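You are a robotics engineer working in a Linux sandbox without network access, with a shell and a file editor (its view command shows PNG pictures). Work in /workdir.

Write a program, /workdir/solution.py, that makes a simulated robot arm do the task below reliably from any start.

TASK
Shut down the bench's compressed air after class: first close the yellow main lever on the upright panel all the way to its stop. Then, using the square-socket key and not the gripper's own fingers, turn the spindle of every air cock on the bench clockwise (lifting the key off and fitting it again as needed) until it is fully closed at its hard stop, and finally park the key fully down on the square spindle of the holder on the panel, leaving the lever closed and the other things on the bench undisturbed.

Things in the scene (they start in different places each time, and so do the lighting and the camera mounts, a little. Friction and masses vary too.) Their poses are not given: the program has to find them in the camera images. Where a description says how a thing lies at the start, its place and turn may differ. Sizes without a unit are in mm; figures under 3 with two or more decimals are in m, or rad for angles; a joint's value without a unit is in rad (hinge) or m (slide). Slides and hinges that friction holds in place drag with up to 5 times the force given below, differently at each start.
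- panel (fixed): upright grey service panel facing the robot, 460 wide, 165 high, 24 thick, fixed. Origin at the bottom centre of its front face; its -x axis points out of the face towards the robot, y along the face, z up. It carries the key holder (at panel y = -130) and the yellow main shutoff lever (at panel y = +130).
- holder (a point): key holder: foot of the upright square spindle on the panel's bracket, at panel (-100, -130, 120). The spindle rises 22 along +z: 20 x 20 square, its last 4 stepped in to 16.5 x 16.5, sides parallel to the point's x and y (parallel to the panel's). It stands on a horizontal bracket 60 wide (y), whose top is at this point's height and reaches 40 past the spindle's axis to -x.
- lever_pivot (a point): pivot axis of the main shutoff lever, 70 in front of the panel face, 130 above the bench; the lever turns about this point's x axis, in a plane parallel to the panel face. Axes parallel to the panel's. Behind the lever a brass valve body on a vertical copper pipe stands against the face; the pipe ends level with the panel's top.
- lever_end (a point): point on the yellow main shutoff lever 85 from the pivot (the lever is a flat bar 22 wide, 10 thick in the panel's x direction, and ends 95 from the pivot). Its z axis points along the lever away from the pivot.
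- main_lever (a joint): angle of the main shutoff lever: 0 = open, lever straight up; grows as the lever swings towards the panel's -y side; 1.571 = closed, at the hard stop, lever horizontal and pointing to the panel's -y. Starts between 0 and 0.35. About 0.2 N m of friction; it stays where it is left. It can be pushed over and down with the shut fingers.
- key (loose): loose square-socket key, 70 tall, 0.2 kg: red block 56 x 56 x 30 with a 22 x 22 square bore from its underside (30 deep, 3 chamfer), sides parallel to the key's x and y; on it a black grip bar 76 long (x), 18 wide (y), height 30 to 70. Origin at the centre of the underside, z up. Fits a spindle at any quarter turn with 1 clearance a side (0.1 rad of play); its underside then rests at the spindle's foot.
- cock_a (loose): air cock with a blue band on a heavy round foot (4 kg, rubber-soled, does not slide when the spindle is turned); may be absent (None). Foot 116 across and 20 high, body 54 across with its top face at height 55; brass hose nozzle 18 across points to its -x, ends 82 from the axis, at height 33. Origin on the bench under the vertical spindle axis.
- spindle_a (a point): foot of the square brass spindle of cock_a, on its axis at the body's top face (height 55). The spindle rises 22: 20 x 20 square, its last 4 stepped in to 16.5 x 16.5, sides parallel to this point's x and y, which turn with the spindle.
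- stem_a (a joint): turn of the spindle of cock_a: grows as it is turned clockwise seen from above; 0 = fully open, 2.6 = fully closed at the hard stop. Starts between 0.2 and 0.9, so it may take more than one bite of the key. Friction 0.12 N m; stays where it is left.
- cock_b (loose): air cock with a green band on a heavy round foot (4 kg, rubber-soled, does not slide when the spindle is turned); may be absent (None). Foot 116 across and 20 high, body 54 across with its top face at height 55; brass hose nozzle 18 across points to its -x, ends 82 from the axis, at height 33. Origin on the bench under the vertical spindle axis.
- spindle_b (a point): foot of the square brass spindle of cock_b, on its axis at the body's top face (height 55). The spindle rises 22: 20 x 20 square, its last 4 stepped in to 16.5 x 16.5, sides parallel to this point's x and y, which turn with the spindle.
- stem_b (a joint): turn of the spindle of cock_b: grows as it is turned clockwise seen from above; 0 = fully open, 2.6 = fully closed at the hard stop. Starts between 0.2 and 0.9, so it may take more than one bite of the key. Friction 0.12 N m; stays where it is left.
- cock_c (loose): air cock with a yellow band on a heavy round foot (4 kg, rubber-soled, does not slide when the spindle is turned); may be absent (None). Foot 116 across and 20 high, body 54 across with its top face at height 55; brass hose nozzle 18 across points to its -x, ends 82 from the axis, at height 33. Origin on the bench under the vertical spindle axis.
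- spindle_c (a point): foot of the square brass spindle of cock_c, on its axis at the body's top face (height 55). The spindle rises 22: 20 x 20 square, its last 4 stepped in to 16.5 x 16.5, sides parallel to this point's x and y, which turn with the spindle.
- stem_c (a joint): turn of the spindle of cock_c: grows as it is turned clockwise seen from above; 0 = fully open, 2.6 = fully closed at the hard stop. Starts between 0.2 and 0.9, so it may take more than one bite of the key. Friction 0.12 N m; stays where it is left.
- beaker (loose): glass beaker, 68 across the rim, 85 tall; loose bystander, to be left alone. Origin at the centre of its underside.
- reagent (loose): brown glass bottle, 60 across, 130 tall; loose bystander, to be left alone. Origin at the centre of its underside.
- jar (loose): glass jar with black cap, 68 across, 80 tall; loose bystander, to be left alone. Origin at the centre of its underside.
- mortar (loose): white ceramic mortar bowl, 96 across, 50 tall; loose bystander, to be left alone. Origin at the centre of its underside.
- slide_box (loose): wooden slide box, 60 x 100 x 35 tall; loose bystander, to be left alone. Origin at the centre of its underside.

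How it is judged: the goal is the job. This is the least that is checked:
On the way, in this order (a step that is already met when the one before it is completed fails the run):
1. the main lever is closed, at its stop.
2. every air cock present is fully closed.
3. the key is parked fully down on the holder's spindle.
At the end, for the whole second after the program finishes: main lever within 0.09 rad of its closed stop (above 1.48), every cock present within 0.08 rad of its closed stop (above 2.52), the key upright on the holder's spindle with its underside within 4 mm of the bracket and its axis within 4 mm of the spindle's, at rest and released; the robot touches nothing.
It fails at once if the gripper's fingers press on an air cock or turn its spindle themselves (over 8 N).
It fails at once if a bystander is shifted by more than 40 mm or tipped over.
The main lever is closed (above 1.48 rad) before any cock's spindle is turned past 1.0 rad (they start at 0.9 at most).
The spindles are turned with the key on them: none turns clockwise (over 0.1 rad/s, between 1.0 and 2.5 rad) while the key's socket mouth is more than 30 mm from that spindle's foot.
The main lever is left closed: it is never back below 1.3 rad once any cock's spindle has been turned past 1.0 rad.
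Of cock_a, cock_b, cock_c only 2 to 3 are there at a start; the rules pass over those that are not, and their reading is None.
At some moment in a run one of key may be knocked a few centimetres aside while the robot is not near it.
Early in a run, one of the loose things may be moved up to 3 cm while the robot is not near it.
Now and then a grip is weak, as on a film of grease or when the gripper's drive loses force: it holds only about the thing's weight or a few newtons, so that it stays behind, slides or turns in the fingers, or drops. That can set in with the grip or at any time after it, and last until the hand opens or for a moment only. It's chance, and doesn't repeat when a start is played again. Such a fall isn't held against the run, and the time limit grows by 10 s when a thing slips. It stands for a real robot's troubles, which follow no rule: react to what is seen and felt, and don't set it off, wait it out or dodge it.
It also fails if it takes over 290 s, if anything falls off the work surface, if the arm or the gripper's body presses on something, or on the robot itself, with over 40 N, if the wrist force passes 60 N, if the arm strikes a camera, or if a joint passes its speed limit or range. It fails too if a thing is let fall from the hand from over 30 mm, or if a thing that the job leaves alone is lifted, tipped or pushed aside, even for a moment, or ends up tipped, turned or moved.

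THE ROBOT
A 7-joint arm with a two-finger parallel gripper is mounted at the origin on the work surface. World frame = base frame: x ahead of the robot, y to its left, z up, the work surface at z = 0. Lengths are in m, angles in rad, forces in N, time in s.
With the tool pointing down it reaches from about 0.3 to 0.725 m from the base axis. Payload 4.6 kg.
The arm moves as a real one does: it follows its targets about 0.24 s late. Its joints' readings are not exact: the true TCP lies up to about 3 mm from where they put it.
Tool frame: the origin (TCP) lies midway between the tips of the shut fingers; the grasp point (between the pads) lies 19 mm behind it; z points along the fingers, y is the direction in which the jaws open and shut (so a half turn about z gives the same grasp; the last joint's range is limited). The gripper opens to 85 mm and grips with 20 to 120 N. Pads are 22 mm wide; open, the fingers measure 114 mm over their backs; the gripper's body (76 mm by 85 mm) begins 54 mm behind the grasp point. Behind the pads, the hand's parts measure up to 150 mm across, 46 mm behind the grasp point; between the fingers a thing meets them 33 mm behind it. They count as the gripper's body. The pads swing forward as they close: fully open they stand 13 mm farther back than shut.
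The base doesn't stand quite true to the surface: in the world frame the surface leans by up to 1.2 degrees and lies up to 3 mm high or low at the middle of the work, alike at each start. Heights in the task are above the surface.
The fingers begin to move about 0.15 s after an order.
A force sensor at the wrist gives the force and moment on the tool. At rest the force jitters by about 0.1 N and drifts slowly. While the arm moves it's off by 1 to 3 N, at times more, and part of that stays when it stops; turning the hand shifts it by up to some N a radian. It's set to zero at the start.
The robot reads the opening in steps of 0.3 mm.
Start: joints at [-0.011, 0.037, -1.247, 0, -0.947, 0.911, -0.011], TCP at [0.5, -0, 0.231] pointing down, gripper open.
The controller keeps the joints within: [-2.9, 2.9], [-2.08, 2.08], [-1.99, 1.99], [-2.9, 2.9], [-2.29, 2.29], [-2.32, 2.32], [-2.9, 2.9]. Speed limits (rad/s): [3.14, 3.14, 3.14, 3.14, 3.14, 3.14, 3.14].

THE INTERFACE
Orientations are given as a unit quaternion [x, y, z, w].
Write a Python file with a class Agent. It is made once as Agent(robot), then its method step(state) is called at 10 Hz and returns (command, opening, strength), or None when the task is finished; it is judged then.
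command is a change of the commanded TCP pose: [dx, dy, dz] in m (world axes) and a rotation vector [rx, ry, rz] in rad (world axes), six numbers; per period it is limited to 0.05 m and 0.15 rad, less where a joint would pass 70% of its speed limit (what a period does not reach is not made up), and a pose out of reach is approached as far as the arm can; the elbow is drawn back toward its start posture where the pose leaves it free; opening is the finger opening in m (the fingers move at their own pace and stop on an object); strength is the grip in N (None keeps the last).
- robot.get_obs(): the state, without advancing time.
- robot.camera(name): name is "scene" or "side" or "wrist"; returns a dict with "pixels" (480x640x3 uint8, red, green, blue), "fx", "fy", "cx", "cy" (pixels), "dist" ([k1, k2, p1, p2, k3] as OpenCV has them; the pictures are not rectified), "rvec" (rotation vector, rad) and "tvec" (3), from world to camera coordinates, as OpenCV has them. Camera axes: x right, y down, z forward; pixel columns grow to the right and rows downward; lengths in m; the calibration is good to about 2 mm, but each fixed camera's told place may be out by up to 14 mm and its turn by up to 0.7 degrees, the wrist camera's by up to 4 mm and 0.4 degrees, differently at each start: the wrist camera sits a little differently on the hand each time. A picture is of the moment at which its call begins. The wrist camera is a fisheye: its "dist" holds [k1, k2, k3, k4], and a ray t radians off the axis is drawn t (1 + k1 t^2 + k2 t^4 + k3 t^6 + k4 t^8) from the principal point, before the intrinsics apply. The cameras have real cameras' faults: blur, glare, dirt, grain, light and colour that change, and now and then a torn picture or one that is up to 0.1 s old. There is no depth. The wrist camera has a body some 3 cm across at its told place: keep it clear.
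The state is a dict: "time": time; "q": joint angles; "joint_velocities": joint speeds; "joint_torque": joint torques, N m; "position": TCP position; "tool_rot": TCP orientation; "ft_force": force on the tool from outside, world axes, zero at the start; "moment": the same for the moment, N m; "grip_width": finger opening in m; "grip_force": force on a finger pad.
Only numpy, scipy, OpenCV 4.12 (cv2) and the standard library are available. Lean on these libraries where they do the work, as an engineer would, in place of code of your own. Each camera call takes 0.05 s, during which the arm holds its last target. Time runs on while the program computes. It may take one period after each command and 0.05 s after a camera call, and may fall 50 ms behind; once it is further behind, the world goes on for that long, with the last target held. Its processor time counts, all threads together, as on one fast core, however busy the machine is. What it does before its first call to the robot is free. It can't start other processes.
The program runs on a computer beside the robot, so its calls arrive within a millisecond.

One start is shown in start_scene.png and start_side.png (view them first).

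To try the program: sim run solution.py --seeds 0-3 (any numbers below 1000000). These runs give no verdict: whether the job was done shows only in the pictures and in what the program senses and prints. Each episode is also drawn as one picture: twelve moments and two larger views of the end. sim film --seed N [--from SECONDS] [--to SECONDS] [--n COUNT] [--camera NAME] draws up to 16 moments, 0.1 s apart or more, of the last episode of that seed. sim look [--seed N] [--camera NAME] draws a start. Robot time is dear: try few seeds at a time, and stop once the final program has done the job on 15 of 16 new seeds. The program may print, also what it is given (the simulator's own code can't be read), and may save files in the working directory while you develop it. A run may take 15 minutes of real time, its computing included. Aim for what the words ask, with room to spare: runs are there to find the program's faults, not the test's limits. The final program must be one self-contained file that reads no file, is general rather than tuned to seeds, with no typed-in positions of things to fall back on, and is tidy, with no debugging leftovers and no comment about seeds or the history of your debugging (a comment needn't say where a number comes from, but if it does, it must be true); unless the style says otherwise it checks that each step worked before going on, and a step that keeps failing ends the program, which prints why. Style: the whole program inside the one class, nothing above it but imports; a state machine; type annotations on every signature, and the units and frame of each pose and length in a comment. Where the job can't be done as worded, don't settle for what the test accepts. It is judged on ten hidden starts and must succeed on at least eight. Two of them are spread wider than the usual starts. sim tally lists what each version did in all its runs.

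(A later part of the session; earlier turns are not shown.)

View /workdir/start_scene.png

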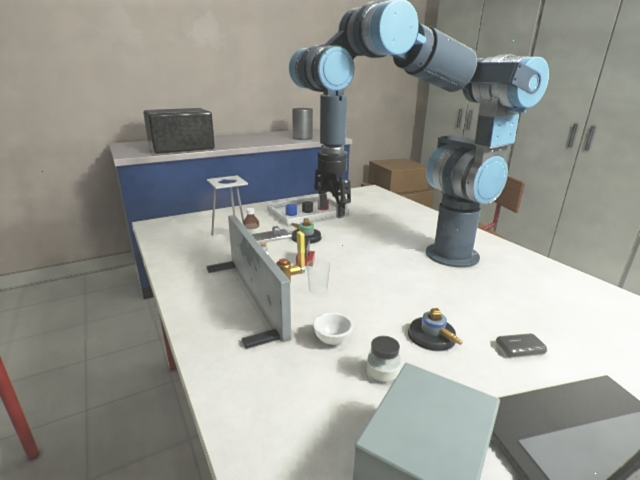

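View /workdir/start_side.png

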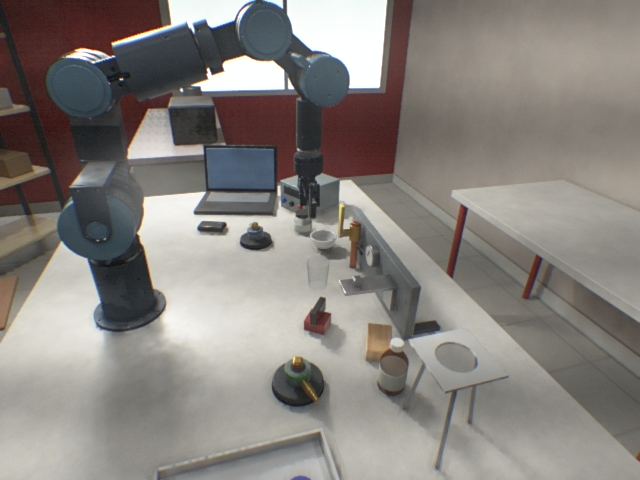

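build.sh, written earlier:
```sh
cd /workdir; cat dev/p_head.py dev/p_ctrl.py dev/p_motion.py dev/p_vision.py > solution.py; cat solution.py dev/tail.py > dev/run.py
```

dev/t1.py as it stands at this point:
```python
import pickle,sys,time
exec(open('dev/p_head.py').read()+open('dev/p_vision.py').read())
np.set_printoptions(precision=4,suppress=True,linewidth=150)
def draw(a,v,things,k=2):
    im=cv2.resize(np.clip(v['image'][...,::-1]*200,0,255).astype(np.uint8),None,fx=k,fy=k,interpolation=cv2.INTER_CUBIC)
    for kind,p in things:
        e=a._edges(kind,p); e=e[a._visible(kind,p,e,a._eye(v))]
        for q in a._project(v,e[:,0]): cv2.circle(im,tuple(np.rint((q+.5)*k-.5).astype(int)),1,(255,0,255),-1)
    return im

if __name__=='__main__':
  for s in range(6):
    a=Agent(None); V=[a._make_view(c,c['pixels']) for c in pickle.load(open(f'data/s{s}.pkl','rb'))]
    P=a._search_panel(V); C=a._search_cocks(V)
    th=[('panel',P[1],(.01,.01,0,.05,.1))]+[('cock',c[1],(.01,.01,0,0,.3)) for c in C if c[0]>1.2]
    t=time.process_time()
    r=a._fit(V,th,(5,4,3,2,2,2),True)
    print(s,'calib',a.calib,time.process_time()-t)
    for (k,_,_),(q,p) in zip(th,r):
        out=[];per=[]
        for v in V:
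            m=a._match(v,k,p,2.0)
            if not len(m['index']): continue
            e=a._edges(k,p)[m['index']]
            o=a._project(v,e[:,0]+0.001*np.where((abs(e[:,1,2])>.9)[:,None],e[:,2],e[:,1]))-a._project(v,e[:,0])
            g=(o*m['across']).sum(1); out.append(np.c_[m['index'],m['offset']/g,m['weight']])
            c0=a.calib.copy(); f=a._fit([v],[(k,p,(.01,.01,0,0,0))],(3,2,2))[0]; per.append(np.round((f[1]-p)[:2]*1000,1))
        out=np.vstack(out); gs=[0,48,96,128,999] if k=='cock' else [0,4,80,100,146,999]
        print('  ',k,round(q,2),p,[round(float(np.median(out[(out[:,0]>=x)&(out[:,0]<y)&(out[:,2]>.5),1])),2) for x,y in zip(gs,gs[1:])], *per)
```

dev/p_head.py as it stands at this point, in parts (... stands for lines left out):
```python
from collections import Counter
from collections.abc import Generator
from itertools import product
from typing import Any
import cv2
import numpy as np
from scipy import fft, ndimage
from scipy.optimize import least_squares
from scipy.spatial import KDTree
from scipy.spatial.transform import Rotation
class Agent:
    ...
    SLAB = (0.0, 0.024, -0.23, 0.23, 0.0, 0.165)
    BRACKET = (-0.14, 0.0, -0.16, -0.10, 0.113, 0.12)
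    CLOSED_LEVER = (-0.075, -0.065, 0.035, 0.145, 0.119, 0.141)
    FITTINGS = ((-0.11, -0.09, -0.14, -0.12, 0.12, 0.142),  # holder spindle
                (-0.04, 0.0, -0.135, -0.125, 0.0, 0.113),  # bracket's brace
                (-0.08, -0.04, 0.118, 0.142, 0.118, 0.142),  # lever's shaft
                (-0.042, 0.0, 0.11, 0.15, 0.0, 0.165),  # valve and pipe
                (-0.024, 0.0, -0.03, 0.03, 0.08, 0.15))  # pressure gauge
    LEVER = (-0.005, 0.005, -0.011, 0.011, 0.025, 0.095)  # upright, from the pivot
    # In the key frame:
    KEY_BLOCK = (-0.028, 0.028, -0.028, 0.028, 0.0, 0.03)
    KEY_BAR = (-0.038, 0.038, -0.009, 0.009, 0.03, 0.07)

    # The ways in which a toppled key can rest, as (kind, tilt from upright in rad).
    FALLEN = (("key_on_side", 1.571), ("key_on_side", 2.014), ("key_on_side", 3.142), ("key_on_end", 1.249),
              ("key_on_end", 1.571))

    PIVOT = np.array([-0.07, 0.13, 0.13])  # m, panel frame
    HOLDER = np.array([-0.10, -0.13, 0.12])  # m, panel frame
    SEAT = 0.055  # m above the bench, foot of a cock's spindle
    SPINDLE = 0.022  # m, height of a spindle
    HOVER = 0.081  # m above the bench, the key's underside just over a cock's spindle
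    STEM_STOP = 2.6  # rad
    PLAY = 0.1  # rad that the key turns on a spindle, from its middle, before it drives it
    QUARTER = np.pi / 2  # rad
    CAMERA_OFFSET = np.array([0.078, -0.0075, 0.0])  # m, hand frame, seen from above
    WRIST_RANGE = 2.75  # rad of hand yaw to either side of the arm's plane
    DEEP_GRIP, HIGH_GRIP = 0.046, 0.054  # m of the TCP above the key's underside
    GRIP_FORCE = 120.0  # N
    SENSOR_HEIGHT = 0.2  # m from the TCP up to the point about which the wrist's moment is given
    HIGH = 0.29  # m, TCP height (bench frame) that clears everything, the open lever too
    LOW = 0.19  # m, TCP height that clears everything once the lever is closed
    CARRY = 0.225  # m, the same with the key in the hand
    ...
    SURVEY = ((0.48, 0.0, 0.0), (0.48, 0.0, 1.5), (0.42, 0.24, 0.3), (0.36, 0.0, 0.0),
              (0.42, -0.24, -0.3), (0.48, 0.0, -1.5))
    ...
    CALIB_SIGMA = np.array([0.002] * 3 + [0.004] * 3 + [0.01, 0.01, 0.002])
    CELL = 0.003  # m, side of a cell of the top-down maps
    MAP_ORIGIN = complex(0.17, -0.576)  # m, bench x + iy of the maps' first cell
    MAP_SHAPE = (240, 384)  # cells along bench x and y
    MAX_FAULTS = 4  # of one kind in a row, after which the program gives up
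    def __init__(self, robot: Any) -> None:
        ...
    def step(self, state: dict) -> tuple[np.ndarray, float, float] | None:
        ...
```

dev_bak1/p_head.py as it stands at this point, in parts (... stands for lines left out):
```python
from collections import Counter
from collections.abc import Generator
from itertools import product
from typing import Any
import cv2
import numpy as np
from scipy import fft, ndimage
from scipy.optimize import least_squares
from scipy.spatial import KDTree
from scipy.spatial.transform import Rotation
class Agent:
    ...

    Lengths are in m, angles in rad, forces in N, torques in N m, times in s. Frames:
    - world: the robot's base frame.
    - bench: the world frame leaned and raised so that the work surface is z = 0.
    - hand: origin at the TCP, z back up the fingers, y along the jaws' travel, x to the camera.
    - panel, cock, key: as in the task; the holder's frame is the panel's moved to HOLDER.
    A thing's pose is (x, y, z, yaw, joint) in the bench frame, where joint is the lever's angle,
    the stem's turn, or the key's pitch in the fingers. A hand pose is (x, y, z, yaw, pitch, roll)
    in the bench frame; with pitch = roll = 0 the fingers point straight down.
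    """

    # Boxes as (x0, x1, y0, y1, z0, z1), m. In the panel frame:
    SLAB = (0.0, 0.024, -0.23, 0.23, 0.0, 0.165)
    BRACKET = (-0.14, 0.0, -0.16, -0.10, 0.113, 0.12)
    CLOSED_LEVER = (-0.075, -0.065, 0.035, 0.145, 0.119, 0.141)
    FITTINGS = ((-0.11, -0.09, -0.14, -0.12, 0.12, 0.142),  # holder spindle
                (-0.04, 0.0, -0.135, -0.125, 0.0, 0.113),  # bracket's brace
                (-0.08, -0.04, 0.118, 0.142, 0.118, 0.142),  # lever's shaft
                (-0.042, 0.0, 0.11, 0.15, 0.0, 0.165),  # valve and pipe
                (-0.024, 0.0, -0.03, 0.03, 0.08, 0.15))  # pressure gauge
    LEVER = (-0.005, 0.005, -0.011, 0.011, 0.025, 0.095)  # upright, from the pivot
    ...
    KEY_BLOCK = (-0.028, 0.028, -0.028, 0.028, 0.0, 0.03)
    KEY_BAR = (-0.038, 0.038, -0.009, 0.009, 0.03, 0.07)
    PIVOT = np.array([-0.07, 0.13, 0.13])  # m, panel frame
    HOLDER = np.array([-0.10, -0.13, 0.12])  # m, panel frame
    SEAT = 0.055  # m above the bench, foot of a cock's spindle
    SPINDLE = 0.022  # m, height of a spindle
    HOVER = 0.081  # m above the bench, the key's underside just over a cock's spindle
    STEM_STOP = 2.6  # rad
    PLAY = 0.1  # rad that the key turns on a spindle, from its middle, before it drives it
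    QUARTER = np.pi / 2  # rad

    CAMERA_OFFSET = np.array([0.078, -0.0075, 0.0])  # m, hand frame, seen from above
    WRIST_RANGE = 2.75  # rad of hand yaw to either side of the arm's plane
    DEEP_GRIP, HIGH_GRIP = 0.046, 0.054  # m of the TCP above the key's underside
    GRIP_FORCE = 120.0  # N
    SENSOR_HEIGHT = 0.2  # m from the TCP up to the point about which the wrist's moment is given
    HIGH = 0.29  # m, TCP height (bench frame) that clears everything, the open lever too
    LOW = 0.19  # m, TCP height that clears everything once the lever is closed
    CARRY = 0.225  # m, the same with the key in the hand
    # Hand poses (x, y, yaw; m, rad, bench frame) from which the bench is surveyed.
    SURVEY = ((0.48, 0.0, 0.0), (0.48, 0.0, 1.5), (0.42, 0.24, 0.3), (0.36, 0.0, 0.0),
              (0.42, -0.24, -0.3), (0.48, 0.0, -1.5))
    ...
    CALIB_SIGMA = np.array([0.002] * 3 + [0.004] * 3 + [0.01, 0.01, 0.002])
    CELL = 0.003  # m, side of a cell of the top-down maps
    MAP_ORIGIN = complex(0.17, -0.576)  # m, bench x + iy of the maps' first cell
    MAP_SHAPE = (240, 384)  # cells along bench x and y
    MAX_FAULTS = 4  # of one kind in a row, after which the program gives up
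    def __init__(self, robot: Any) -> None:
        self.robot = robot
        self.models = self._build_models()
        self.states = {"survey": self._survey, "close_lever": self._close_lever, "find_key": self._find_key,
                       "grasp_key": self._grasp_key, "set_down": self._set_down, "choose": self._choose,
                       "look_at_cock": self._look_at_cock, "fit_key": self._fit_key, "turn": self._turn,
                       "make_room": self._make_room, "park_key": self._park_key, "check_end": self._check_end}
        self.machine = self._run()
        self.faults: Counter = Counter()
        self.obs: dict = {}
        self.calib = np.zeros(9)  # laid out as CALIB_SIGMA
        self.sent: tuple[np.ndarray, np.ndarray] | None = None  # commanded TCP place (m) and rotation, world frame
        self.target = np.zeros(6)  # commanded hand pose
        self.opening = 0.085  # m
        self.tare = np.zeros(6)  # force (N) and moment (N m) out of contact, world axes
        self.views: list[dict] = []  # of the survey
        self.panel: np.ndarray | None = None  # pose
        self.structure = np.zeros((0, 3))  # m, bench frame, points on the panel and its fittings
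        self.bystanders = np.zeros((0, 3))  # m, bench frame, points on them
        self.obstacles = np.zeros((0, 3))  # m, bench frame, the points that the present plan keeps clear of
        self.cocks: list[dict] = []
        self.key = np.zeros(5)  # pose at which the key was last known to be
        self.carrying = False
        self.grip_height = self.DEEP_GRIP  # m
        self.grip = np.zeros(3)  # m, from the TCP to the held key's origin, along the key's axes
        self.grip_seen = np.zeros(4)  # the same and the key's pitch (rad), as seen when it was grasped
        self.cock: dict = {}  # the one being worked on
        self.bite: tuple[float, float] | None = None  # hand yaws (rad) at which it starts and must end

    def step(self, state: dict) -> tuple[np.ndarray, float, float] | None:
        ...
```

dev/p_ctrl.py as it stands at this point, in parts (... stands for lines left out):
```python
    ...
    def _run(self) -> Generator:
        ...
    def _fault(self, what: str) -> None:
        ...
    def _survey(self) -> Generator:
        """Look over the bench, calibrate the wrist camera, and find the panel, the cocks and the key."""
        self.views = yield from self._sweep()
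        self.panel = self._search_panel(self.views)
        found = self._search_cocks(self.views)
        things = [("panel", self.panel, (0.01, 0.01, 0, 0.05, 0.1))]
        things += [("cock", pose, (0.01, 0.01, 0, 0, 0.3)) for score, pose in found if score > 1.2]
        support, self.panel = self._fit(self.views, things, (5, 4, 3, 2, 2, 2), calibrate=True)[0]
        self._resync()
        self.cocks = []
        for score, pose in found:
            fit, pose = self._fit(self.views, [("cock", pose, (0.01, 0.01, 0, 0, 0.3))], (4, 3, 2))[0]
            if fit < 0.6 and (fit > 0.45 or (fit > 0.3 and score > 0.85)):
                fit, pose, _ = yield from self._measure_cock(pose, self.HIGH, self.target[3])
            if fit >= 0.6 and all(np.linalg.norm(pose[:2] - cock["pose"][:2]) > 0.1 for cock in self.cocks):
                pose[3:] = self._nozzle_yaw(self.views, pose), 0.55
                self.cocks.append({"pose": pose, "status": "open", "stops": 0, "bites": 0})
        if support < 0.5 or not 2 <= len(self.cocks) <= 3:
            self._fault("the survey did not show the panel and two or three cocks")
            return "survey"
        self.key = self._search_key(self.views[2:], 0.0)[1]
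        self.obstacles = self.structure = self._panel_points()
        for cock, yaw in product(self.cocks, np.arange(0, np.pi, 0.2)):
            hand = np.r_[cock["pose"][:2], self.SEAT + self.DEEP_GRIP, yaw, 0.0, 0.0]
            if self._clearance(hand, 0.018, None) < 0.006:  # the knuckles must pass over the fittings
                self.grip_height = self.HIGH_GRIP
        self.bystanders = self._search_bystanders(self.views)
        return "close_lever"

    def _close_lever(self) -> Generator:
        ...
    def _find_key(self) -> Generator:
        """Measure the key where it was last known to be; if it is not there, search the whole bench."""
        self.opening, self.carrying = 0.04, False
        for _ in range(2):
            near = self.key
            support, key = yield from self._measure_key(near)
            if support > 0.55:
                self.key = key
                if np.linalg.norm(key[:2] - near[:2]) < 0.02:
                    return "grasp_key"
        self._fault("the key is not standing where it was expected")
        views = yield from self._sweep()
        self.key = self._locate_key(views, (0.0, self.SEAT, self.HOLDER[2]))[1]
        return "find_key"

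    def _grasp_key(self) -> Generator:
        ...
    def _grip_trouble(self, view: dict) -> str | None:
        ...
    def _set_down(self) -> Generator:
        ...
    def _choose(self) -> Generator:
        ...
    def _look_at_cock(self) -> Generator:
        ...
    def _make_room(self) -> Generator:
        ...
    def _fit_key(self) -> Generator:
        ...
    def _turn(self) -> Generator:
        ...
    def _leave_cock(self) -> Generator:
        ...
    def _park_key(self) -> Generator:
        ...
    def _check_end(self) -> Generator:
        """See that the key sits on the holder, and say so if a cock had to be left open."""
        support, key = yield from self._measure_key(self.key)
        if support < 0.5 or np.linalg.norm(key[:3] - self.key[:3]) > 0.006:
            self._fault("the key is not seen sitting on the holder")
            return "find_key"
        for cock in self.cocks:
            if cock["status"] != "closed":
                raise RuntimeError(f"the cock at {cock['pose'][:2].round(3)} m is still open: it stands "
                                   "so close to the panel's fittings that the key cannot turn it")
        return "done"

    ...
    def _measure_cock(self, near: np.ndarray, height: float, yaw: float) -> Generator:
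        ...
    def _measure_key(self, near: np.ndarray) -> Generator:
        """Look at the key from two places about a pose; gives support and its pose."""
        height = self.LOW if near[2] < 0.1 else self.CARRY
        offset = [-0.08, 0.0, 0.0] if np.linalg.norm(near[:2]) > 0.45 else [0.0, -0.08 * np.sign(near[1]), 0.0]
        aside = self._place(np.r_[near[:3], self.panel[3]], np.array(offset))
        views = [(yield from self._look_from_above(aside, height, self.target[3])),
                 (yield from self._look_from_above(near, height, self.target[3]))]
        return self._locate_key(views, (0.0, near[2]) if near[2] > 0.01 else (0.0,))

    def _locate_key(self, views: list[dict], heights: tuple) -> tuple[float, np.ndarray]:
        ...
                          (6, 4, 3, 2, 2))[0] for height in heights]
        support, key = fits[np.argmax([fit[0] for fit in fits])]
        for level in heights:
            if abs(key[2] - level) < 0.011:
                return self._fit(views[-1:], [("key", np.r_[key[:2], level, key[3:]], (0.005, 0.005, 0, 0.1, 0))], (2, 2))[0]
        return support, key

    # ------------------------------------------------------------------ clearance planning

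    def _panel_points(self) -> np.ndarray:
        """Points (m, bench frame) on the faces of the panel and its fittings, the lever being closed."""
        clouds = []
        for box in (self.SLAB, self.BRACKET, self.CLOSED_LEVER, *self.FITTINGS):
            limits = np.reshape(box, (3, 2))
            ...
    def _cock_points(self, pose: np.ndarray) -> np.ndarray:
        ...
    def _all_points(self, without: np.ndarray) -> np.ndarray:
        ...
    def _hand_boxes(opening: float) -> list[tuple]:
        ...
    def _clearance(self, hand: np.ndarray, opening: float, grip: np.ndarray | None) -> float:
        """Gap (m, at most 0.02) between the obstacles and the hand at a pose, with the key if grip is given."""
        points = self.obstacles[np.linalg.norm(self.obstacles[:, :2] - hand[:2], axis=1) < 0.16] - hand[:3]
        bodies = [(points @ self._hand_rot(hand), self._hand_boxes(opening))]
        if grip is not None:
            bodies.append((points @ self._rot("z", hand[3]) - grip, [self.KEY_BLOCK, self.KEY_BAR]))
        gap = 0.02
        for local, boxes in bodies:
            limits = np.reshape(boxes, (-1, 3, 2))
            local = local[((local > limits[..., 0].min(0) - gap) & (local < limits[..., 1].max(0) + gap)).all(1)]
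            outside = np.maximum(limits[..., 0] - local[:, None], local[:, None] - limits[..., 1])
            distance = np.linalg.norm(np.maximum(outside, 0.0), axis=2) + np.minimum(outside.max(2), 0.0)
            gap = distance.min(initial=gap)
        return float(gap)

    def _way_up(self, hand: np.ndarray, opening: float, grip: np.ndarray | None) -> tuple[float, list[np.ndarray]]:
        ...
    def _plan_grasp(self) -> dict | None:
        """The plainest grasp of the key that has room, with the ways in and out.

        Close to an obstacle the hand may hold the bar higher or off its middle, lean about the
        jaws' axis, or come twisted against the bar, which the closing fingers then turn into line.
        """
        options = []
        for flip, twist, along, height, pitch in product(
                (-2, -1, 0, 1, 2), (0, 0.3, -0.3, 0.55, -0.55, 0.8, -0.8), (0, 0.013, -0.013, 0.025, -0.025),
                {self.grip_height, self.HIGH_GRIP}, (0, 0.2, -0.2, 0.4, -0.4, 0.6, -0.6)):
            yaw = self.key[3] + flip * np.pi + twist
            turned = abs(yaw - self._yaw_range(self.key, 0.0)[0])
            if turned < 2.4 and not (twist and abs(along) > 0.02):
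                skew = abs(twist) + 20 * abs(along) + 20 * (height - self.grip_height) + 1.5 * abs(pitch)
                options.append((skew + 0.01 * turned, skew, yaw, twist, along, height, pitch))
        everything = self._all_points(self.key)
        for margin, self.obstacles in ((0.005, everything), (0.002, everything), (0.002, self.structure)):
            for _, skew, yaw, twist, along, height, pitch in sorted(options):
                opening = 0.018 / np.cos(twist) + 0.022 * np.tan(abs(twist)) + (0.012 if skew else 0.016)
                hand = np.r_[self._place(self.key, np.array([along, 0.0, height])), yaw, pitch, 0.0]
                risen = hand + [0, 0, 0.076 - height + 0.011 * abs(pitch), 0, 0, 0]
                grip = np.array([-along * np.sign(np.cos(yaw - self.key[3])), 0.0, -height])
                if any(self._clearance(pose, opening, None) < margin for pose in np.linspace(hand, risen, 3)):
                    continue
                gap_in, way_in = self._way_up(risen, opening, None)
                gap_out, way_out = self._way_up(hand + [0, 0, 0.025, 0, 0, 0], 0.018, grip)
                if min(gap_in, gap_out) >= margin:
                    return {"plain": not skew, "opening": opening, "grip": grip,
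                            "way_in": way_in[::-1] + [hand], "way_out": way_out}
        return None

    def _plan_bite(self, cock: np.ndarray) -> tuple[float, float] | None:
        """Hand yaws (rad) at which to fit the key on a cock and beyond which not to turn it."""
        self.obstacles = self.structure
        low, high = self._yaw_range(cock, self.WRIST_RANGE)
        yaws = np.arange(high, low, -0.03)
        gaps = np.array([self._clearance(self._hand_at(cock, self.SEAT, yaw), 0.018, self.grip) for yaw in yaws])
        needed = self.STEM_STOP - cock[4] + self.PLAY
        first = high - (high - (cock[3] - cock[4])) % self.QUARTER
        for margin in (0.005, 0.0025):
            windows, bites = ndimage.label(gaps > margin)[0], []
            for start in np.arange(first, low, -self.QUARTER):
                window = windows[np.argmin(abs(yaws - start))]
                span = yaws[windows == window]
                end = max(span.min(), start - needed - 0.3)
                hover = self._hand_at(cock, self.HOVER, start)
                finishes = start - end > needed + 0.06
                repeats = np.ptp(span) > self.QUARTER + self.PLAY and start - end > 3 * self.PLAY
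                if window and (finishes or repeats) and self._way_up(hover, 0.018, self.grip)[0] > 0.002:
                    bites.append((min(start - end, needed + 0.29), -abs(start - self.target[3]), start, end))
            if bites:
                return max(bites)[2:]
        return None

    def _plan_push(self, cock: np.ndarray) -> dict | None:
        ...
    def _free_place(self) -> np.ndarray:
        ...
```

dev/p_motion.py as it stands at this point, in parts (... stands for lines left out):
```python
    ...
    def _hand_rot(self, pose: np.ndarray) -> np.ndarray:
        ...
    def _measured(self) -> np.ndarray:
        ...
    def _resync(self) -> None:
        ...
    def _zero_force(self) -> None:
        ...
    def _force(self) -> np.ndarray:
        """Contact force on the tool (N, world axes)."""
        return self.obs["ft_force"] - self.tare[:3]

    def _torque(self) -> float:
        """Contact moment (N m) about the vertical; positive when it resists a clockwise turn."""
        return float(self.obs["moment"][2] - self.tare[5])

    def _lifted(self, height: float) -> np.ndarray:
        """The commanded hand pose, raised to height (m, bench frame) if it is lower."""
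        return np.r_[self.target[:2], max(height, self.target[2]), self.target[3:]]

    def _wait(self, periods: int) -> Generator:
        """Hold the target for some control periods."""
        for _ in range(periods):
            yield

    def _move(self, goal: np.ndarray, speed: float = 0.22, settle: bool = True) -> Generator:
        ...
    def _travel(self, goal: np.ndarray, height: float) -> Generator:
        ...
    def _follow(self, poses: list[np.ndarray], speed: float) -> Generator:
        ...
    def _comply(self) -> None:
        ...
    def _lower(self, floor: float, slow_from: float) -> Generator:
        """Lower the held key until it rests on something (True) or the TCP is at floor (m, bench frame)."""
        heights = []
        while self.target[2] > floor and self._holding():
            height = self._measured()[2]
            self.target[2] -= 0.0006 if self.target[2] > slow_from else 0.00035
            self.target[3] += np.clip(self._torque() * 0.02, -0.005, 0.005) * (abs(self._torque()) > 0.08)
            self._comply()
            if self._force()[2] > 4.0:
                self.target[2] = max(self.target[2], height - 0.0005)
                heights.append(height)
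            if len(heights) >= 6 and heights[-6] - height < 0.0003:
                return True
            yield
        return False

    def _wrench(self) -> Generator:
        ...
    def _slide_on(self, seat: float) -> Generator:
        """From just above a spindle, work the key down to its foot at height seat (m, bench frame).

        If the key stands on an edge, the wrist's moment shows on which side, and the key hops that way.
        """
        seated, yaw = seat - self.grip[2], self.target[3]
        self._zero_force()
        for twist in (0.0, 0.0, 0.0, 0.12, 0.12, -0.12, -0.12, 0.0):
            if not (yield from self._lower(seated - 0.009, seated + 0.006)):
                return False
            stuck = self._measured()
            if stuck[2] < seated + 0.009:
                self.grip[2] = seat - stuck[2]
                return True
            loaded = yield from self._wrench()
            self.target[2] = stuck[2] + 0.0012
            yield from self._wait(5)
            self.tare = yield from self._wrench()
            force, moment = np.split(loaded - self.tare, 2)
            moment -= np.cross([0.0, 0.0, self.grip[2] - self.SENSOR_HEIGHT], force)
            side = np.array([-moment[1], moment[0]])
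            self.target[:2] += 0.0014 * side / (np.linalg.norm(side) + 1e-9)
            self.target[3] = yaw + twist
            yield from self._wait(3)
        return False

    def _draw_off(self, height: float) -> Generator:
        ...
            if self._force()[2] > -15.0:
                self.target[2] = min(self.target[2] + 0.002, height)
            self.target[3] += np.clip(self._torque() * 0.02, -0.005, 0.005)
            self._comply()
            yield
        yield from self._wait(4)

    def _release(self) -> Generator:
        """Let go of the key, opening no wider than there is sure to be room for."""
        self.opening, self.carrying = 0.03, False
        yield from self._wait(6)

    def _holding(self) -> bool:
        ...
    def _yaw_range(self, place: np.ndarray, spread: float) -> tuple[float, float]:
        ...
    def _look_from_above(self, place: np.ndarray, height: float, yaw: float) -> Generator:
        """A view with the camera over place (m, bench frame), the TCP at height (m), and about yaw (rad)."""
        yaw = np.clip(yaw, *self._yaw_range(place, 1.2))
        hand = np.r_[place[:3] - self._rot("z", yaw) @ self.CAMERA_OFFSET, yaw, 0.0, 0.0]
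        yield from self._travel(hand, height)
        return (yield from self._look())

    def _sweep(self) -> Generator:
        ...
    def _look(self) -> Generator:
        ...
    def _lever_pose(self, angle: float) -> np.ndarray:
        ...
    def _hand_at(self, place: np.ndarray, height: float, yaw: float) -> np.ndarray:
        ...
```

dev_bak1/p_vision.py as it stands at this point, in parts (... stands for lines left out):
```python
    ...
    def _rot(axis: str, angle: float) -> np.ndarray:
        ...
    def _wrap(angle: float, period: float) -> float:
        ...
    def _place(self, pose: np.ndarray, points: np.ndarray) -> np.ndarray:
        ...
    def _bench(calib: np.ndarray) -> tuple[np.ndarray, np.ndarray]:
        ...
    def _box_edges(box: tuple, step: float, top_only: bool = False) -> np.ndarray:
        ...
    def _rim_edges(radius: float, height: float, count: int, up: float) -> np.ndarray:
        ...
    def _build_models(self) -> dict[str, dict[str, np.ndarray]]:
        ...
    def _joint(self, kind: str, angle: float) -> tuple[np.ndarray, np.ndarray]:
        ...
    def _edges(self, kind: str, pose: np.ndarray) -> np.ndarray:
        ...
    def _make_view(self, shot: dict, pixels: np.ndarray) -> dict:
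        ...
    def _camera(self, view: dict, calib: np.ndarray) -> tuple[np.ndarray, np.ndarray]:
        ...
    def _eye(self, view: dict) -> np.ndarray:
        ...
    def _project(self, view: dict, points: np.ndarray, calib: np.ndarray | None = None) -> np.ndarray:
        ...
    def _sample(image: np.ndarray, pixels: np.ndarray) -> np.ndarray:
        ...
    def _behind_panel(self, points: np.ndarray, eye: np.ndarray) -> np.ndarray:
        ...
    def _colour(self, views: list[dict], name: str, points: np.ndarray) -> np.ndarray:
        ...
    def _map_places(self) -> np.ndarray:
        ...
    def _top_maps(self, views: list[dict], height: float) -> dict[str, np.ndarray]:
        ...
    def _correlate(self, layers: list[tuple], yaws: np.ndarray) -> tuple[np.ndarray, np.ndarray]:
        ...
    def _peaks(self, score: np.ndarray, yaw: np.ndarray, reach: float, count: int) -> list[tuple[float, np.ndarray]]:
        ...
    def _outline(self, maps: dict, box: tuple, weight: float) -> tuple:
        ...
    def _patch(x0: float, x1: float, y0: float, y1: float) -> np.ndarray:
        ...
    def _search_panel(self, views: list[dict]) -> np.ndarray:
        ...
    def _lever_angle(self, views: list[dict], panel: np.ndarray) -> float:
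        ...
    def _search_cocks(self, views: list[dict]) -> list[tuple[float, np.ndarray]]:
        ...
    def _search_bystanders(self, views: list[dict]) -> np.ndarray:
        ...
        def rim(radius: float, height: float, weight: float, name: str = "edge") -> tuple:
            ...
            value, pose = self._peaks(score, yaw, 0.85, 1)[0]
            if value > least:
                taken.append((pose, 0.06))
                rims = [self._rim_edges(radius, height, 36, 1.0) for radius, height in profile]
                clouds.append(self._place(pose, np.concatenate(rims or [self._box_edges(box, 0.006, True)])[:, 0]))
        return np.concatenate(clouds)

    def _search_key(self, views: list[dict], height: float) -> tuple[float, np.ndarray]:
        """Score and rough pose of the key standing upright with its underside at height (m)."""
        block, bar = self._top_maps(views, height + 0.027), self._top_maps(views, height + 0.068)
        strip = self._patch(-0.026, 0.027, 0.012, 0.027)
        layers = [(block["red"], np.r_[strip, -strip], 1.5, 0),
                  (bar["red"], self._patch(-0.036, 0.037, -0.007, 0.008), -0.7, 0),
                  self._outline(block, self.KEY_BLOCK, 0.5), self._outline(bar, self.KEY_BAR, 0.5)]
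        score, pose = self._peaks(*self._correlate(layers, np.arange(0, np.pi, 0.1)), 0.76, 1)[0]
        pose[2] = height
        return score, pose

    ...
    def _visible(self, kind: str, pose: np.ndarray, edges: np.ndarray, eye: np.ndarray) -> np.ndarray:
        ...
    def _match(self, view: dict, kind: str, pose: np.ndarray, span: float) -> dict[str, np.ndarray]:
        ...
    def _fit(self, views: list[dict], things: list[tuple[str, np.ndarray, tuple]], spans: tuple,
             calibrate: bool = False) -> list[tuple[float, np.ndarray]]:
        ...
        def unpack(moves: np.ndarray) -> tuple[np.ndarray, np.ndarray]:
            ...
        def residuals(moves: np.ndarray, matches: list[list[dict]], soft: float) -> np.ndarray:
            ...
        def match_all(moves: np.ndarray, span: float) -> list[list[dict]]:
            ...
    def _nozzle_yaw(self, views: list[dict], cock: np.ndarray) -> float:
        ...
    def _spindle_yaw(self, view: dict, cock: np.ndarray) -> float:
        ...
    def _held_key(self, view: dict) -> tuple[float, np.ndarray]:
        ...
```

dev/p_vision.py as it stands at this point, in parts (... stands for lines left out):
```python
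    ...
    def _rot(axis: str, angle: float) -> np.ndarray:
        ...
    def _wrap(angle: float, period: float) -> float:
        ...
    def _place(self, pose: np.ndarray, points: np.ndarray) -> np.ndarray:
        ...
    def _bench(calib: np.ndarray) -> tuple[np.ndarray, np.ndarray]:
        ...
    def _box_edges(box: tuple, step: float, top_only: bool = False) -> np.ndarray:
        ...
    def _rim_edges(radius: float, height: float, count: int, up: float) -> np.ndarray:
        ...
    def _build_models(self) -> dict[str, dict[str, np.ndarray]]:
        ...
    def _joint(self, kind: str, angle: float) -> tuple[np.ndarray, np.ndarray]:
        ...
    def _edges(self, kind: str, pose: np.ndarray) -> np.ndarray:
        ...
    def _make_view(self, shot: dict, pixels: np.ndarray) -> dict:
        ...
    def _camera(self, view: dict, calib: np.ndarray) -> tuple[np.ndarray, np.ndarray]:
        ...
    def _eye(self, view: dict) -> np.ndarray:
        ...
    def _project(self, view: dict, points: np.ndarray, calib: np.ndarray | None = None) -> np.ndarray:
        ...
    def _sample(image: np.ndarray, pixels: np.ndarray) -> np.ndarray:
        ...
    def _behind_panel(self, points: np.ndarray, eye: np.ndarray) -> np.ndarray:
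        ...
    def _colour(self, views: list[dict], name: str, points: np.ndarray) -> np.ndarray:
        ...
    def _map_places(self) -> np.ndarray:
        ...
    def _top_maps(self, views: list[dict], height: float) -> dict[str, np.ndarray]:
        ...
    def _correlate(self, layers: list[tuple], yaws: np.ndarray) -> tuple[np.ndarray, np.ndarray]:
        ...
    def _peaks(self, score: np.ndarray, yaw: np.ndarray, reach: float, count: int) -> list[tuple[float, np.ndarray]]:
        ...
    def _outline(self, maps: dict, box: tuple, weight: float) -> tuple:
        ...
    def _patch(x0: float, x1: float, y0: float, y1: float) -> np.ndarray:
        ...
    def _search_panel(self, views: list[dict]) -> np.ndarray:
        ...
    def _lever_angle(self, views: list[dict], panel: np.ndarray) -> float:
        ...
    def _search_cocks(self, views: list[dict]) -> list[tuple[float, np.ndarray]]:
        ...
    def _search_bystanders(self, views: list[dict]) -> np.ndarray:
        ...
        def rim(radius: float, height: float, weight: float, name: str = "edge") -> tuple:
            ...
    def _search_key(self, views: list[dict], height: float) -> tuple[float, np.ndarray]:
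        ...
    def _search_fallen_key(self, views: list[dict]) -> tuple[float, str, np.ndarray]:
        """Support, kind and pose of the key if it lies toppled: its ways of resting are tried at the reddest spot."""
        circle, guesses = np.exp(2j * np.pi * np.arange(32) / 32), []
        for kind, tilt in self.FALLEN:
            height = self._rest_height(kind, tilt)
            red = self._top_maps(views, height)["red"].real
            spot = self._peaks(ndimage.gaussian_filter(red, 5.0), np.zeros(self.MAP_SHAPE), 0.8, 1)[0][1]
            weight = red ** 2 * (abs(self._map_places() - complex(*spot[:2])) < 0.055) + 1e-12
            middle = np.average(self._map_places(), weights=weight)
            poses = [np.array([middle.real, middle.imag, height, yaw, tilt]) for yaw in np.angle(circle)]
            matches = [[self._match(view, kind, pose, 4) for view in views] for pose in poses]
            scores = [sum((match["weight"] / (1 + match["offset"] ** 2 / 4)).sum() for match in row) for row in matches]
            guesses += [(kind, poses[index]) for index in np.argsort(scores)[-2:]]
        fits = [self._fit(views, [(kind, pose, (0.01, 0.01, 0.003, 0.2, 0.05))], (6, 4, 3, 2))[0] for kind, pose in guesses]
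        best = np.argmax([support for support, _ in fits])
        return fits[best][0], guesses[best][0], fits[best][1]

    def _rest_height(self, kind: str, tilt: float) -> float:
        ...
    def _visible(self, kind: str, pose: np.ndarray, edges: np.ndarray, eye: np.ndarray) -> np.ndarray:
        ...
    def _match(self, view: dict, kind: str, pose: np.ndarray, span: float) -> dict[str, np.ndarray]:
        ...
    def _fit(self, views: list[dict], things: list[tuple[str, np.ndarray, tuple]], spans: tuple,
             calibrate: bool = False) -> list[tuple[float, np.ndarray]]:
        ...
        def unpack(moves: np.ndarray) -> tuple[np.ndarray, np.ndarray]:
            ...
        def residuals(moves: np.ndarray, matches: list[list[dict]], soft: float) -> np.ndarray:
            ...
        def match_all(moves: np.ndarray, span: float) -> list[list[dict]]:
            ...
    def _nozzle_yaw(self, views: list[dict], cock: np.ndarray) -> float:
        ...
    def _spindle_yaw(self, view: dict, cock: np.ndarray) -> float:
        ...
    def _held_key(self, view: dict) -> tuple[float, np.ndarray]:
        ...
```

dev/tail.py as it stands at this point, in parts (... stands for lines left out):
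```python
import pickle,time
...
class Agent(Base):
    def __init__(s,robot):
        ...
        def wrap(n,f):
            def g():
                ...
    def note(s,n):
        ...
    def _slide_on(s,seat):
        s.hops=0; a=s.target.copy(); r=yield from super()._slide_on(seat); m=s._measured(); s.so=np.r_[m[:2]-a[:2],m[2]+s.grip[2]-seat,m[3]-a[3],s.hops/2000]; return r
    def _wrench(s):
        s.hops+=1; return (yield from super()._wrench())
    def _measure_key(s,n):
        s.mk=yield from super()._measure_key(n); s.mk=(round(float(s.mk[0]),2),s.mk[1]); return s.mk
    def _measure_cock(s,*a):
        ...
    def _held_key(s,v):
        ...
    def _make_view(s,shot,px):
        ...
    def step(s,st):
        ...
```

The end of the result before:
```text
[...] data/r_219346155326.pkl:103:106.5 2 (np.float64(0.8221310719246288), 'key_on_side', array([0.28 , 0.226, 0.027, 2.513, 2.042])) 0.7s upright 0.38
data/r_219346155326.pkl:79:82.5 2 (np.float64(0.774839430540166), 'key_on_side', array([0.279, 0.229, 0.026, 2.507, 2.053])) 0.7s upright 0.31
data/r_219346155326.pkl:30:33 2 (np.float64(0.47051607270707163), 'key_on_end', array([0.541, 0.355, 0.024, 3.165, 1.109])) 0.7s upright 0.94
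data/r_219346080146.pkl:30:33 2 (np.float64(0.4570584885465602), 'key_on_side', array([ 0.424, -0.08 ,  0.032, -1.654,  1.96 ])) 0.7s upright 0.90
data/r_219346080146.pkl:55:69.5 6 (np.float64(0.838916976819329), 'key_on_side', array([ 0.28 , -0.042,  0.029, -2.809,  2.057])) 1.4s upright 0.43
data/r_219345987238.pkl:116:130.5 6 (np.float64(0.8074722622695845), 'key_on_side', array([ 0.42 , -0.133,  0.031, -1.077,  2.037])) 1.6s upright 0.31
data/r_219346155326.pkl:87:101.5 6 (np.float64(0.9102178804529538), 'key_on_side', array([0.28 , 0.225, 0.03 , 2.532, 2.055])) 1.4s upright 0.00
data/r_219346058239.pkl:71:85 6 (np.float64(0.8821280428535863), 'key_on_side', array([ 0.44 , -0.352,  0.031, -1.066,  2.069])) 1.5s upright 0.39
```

```bash
cd /workdir && python3 - <<'E'
def sub(f,a,b,n=1):
    s=open(f).read(); assert s.count(a)>=1,(f,a); open(f,'w').write(s.replace(a,b) if n==0 else s.replace(a,b,n))
c='dev/p_ctrl.py'; m='dev/p_motion.py'; h='dev/p_head.py'; v='dev/p_vision.py'
sub(h,'''("key_on_side", 2.014)''','''("key_on_side", 2.03)''')
sub(h,'''    the stem's turn, or the key's pitch in the fingers. A hand pose is (x, y, z, yaw, pitch, roll)
    in the bench frame; with pitch = roll = 0 the fingers point straight down.
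''','''    the stem's turn, or the key's pitch in the fingers. A toppled key's pose is that of the middle
    of its block, with yaw towards its bar and its tilt from upright as joint. A hand pose is
    (x, y, z, yaw, pitch, roll) in the bench frame; with pitch = roll = 0 the fingers point down.
''')
sub(h,'''"grasp_key": self._grasp_key, "set_down": self._set_down, "choose": self._choose,
                       "look_at_cock": self._look_at_cock, "fit_key": self._fit_key, "turn": self._turn,
                       "make_room": self._make_room, "park_key": self._park_key, "check_end": self._check_end}''',
'''"right_key": self._right_key, "grasp_key": self._grasp_key, "set_down": self._set_down,
                       "choose": self._choose, "look_at_cock": self._look_at_cock, "make_room": self._make_room,
                       "fit_key": self._fit_key, "turn": self._turn, "park_key": self._park_key,
                       "check_end": self._check_end}''')
sub(h,'''        self.carrying = False
''','''        self.key_kind = "key"  # or one of the kinds in FALLEN
        self.carrying = False
''')
sub(h,'''    DEEP_GRIP,''','''    LEAN = 0.9  # rad, the most that the hand leans when it sets a toppled key upright
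    DEEP_GRIP,''')
sub(c,'''self.key = self._search_key(self.views[2:], 0.0)[1]''','''self.key = self._search_key(self.views[2:], 0.0)''')
sub(c,'''            support, key = yield from self._measure_key(near)
            if support > 0.55:
                self.key = key
                if np.linalg.norm(key[:2] - near[:2]) < 0.02:
                    return "grasp_key"
        self._fault("the key is not standing where it was expected")
        views = yield from self._sweep()
        self.key = self._locate_key(views, (0.0, self.SEAT, self.HOLDER[2]))[1]
        return "find_key"
''','''            support, kind, key = yield from self._measure_key(near)
            if support > 0.55:
                self.key, self.key_kind = key, kind
                if np.linalg.norm(key[:2] - near[:2]) < 0.03:
                    return "grasp_key" if kind == "key" else "right_key"
        self._fault("the key is not seen where it was expected")
        views = yield from self._sweep()
        self.key = self._locate_key(views, (0.0, self.SEAT, self.HOLDER[2]))[2]
        return "find_key"

    def _right_key(self) -> Generator:
        """Take a toppled key by its block, swing it towards upright, and put it down in the open."""
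        self._fault("the key lies toppled")
        plan = self._plan_righting()
        if plan is None:
            raise RuntimeError("the hand cannot get at the toppled key without hitting something")
        take, put = plan
        self.opening = 0.085
        yield from self._travel(self._backed(take), self.CARRY)
        if (yield from self._move(self._backed(take), 0.1)) and (yield from self._move(take, 0.05)):
            yield from self._close_fingers()
            yield from self._move(self._lifted(self.CARRY), 0.1, settle=False)
            if self.obs["grip_width"] > 0.045:
                yield from self._travel(put, self.CARRY)
                if (yield from self._move(put, 0.08)):
                    self._zero_force()
                    yield from self._lower(put[2] - 0.03, 0.0)
                self.key = np.r_[put[:2], 0.0, put[3], 0.0]
        self.opening = 0.085
        yield from self._wait(10)
        yield from self._move(self._backed(self.target), 0.06, settle=False)
        return "find_key"
''')
sub(c,'''        self._zero_force()
        self.opening, self.grip = 0.0, plan["grip"]
        for _ in range(9):
            self._comply()
            yield
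        self.carrying = True
''','''        yield from self._close_fingers()
        self.grip, self.carrying = plan["grip"], True
''')
sub(m,'''    def _release(self)''','''    def _close_fingers(self) -> Generator:
        """Close on the key, giving way sideways if one finger meets it first."""
        self._zero_force()
        self.opening = 0.0
        for _ in range(9):
            self._comply()
            yield

    def _release(self)''')
sub(m,'''    def _wait(self''','''    def _backed(self, hand: np.ndarray) -> np.ndarray:
        """A hand pose drawn back along its fingers far enough to clear the key."""
        return hand + np.r_[0.06 * self._hand_rot(hand)[:, 2], 0.0, 0.0, 0.0]

    def _wait(self''')
sub(m,'''while self.target[2] > floor and self._holding():''','''while self.target[2] > floor and self.obs["grip_width"] > 0.012:''')
sub(m,'''        yield from self._travel(hand, height)
        return (yield''','''        hand[:2] *= max(1.0, 0.3 / np.linalg.norm(hand[:2]))  # the arm reaches no nearer to its base
        yield from self._travel(hand, height)
        return (yield''')
sub(c,'''        support, key = yield from self._measure_key(self.key)
        if support < 0.5 or''','''        support, _, key = yield from self._measure_key(self.key)
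        if support < 0.5 or''')
s=open(c).read()
a=s.index('        """Look at the key from two places'); b=s.index('    # ------------------------------------------------------------------ clearance')
s=s[:a]+'''        """Look at the key from two places about a pose; gives support, kind and pose."""
        height = self.LOW if near[2] < 0.1 else self.CARRY
        offset = [-0.08, 0.0, 0.0] if np.linalg.norm(near[:2]) > 0.45 else [0.0, -0.08 * np.sign(near[1]), 0.0]
        aside = self._place(np.r_[near[:3], self.panel[3]], np.array(offset))
        views = [(yield from self._look_from_above(aside, height, self.target[3])),
                 (yield from self._look_from_above(near, height, self.target[3]))]
        return self._locate_key(views, (0.0, near[2]) if near[2] > 0.04 else (0.0,))

    def _locate_key(self, views: list[dict], heights: tuple) -> tuple[float, str, np.ndarray]:
        """Support, kind and pose of the key: standing at about one of the heights (m, bench frame), or toppled."""
        fits = [self._fit(views, [("key", self._search_key(views, height), (0.01, 0.01, 0.005, 0.1, 0))],
                          (6, 4, 3, 2, 2))[0] for height in heights]
        support, key = fits[np.argmax([fit[0] for fit in fits])]
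        if support < 0.65:
            fallen = self._search_fallen_key(views)
            if fallen[0] > 0.65:
                return fallen
        level = heights[np.argmin(abs(np.array(heights) - key[2]))]
        if abs(key[2] - level) < 0.011:
            key[2] = level
            support, key = self._fit(views[-1:], [("key", key, (0.005, 0.005, 0, 0.1, 0))], (2, 2))[0]
        return support, "key", key

'''+s[b:]
open(c,'w').write(s)
sub(c,'''        points = self.obstacles[np.linalg.norm(self.obstacles[:, :2] - hand[:2], axis=1) < 0.16] - hand[:3]
''','''        near = np.linalg.norm(self.obstacles[:, :2] - hand[:2], axis=1) < 0.16 + 0.2 * abs(hand[4])
        points = self.obstacles[near] - hand[:3]
''')
sub(c,'''        for margin, self.obstacles in ((0.005, everything), (0.002, everything), (0.002, self.structure)):
''','''        for margin, obstacles in ((0.005, everything), (0.002, everything), (0.002, self.structure)):
            self.obstacles = obstacles
''')
sub(c,'''    def _plan_bite(''','''    def _plan_righting(self) -> tuple[np.ndarray, np.ndarray] | None:
        """Hand poses at which to take the toppled key and from which to lower it onto the bench.

        The hand leans towards the key's bar to take it and the other way to put it down, so that it
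        falls onto its underside. Without room for that, it is only moved into the open, on its side.
        """
        self.obstacles = self._all_points(self.key)
        heading, tilt = self._yaw_range(self.key, 0.0)[0], self.key[4]
        turn = self._wrap(self.key[3] - heading, 2 * np.pi)
        facing = 1.0 if abs(turn) < 2.3 else -1.0  # whether the camera is on the bar's side
        yaw = heading + (turn if facing > 0 else self._wrap(turn, np.pi))
        for lean in np.linspace(np.clip(tilt - 1.31, 0.0, 0.75), -0.3, 8):
            take = np.r_[self.key[:3], yaw, facing * lean, 0.0]
            wrist = take[:3] + 0.25 * self._hand_rot(take)[:, 2]
            if 0.29 < np.linalg.norm(wrist[:2]) < 0.7 and self._leaning_gap(take) > 0.003:
                break
        else:
            return None
        goal = 0.4 if tilt - lean - self.LEAN < 0.55 else min(tilt, 2.03)
        swung = max(lean - tilt + goal, -self.LEAN)
        place = self._free_place()
        height = self._rest_height(self.key_kind, tilt - lean + swung) + 0.012
        puts = [np.r_[place[:2], height, np.arctan2(place[1], place[0]) + side, facing * swung, 0.0]
                for side in (1.5, -1.5, 1.2, -1.2, 1.9, -1.9)]
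        gaps = [self._leaning_gap(put) + 0.5 * self._leaning_gap(np.r_[put[:4], facing * 0.75, 0.0])
                - 0.001 * abs(put[3] - yaw) for put in puts]
        return take, puts[np.argmax(gaps)]

    def _leaning_gap(self, hand: np.ndarray) -> float:
        """Least gap (m) of the open hand at a pose, drawn back from it, and on the way up from both."""
        return min(self._clearance(pose + [0, 0, rise, 0, 0, 0], 0.085, None)
                   for pose in (hand, self._backed(hand)) for rise in np.arange(0.0, 0.14, 0.02))

    def _plan_bite(''')
sub(v,'''height: float) -> tuple[float, np.ndarray]:
        """Score and rough pose of the key''','''height: float) -> np.ndarray:
        """Rough pose of the key''')
sub(v,'''        score, pose = self._peaks(*self._correlate(layers, np.arange(0, np.pi, 0.1)), 0.76, 1)[0]
        pose[2] = height
        return score, pose''','''        pose = self._peaks(*self._correlate(layers, np.arange(0, np.pi, 0.1)), 0.76, 1)[0][1]
        pose[2] = height
        return pose''')
sub(v,'''        circle, guesses = np.exp(2j * np.pi * np.arange(32) / 32), []
''','''        guesses = []
''')
sub(v,'''            poses = [np.array([middle.real, middle.imag, height, yaw, tilt]) for yaw in np.angle(circle)]''','''            poses = [np.array([middle.real, middle.imag, height, yaw, tilt]) for yaw in np.arange(0, 2 * np.pi, 0.2)]''')
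sub('dev/tail.py','''s.mk=(round(float(s.mk[0]),2),s.mk[1]); return s.mk''','''s.mk=(round(float(s.mk[0]),2),*s.mk[1:]); return s.mk''')
sub('dev/tail.py','''    def _wrench(s):''','''    def _plan_righting(s):
        r=super()._plan_righting(); print('righting',r); return r
    def _wrench(s):''')
E
sed -n '/^Logged=Agent/,$p' dev/drop.py > dev/droptail.py
python3 - <<'E'
s=open('/workdir/dev/droptail.py').read()
s=s.replace("s.n<3 and","s.n<2 and").replace("if s.n==3 and s.tag=='fit_key'","if s.n>=1 and s.tag=='fit_key' and (s.n==2 or st['time']>100) and not s.hold")
open('/workdir/dev/droptail.py','w').write(s)
E
sh dev/build.sh; cat dev/run.py dev/droptail.py > dev/drop.py; sim run dev/drop.py --seeds 103,106 > out.txt 2>&1; cut -c1-220 out.txt
```

```text
seed 103: ran (173.97 s, 6.27 s of it while the program computed)
  peaks (forces smoothed over 0.04 s; joint_speed as a share of its limit): {'wrist_N': 36.05, 'joint_speed': 0.49}
  printed:
    0 survey -> close_lever [ 0.6226  0.0126  0.     -0.0245  0.0306] calib [ 0.0039  0.0013 -0.0005 -0.0021 -0.0034  0.0068 -0.0075  0.0046  0.0009] cocks [[-0.148, -0.23], [-0.251, 0.258]]
    14 close_lever -> find_key 1.539
    30 find_key -> grasp_key [ 0.352  -0.3477  0.      0.2771  0.    ] (0.88, 'key', array([ 0.352 , -0.3477,  0.    ,  0.2771,  0.    ]))
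    42 s: the key moved, or the way to it was not free
    34 grasp_key -> find_key [0. 0. 0.] [0. 0. 0. 0.]
    42 find_key -> grasp_key [ 0.3312 -0.2878  0.      0.2807  0.    ] (0.89, 'key', array([ 0.3312, -0.2878,  0.    ,  0.2807,  0.    ]))
    48 grasp_key -> choose [ 0.     0.    -0.046] [-0.0018  0.0004 -0.0492  0.0053]
    INJECT drop 61 [ 0.3504 -0.2802  0.2287]
    62 s: the key left the hand
    61 look_at_cock -> find_key [ 0.4689 -0.2138  0.      1.74    0.3355] sup 0.91 stops 0 bite None held (0.81, array([ 0.2,  0.1, -0. , -0.9]))
    62 find_key -> right_key [ 0.4582 -0.3659  0.0295  5.1081  2.0363] (0.88, 'key_on_side', array([ 0.4582, -0.3659,  0.0295,  5.1081,  2.0363]))
    69 s: the key lies toppled
    righting (array([ 0.4582, -0.3659,  0.0295, -1.1751,  0.4331,  0.    ]), array([ 0.308 , -0.168 ,  0.0444, -1.6993,  0.4268,  0.    ]))
    69 right_key -> find_key 
    92 find_key -> right_key [ 0.3071 -0.1681  0.0277  4.5861  2.056 ] (0.91, 'key_on_side', array([ 0.3071, -0.1681,  0.0277,  4.5861,  2.056 ]))
    96 s: the key lies toppled
    righting (array([ 0.3071, -0.1681,  0.0277, -1.6971,  0.746 ,  0.    ]), array([ 0.35  , -0.018 ,  0.0369, -1.5514, -0.9   ,  0.    ]))
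    96 right_key -> find_key 
    122 find_key -> grasp_key [ 0.3489 -0.0147  0.      0.1142  0.    ] (0.86, 'key', array([ 0.3489, -0.0147,  0.    ,  0.1142,  0.    ]))
    141 s: the key left the hand
    127 grasp_key -> find_key [ 0.     0.    -0.046] [-0.0007  0.0003 -0.0489  0.0035]
    141 find_key -> grasp_key [ 0.3488 -0.0137  0.      0.1215  0.    ] (0.88, 'key', array([ 0.3488, -0.0137,  0.    ,  0.1215,  0.    ]))
    156 s: the key left the hand
    144 grasp_key -> find_key [ 0.     0.    -0.046] [-0.001   0.0003 -0.0495 -0.001 ]
    156 find_key -> grasp_key [ 0.3485 -0.0129  0.      0.1279  0.    ] (0.93, 'key', array([ 0.3485, -0.0129,  0.    ,  0.1279,  0.    ]))
    159 grasp_key -> choose [ 0.     0.    -0.046] [-0.0018  0.0006 -0.0506  0.0028]
    INJECT drop 171 [ 0.3557 -0.037   0.2265]
    173 s: the key left the hand
    Gave up in state look_at_cock at 173 s: the key left the hand, 4 times
    /workdir/data/r_219770367873.pkl
seed 106: ran (153.15 s, 8.5 s of it while the program computed)
  peaks (forces smoothed over 0.04 s; joint_speed as a share of its limit): {'wrist_N': 48.28, 'joint_speed': 0.49}
  printed:
    0 survey -> close_lever [ 0.7124 -0.0082  0.      0.0556  0.21  ] calib [ 0.0035  0.     -0.0018  0.0006 -0.009   0.0053 -0.0062  0.0008  0.0018] cocks [[-0.29, -0.183], [-0.27, 0.277]]
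    14 close_lever -> find_key 1.541
    29 find_key -> grasp_key [ 0.4255 -0.0853  0.      3.0593  0.    ] (0.88, 'key', array([ 0.4255, -0.0853,  0.    ,  3.0593,  0.    ]))
    33 grasp_key -> choose [-0.     0.    -0.046] [-0.0008  0.0005 -0.049  -0.0005]
    INJECT drop 45 [ 0.4196 -0.1043  0.2279]
    46 s: the key left the hand
    44 look_at_cock -> find_key [ 0.4329 -0.2075  0.      5.1     0.7556] sup 0.93 stops 0 bite None held (0.8, array([-0.1,  0.1, -0.2,  1.6]))
    46 find_key -> right_key [ 0.2947 -0.0141  0.0281  3.3745  2.0493] (0.83, 'key_on_side', array([ 0.2947, -0.0141,  0.0281,  3.3745,  2.0493]))
    54 s: the key lies toppled
    righting (array([ 0.2947, -0.0141,  0.0281,  0.2329,  0.0031,  0.    ]), array([ 0.263 , -0.231 ,  0.0444,  0.4793,  0.0223,  0.    ]))
    54 right_key -> find_key 
    67 find_key -> right_key [ 0.2762 -0.0327  0.028   3.9665  2.0461] (0.87, 'key_on_side', array([ 0.2762, -0.0327,  0.028 ,  3.9665,  2.0461]))
    70 s: the key lies toppled
    righting (array([ 0.2762, -0.0327,  0.028 , -2.3167, -0.152 ,  0.    ]), array([ 0.263 , -0.231 ,  0.0444, -2.2207, -0.1681,  0.    ]))
    70 right_key -> find_key 
    93 find_key -> right_key [ 0.2633 -0.231   0.0273  4.0764  2.057 ] (0.9, 'key_on_side', array([ 0.2633, -0.231 ,  0.0273,  4.0764,  2.057 ]))
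    97 s: the key lies toppled
    righting (array([ 0.2633, -0.231 ,  0.0273, -2.2068,  0.747 ,  0.    ]), array([ 0.263 , -0.231 ,  0.0369, -2.2207, -0.9   ,  0.    ]))
    97 right_key -> find_key 
    123 find_key -> grasp_key [ 0.2622 -0.2276  0.      2.6433  0.    ] (0.9, 'key', array([ 0.2622, -0.2276,  0.    ,  2.6433,  0.    ]))
    128 grasp_key -> choose [-0.     0.    -0.046] [-0.0006  0.0005 -0.0491 -0.0026]
    INJECT drop 142 [ 0.2693 -0.2278  0.2281]
    144 s: the key left the hand
    142 look_at_cock -> find_key [ 0.4331 -0.2076  0.      5.1     0.7494] sup 0.91 stops 0 bite None held (0.83, array([-0.2,  0.1, -0.5,  0.3]))
    144 find_key -> right_key [ 0.2957 -0.3265  0.0285  4.6951  2.0403] (0.9, 'key_on_side', array([ 0.2957, -0.3265,  0.0285,  4.6951,  2.0403]))
    151 s: the key lies toppled
    Gave up in state right_key at 151 s: the key lies toppled, 4 times
    /workdir/data/r_219770367869.pkl
seed 103 drawn, picture: /workdir/pics/film_50_103.png
seed 106 drawn, picture: /workdir/pics/film_50_106.png
2 run
```

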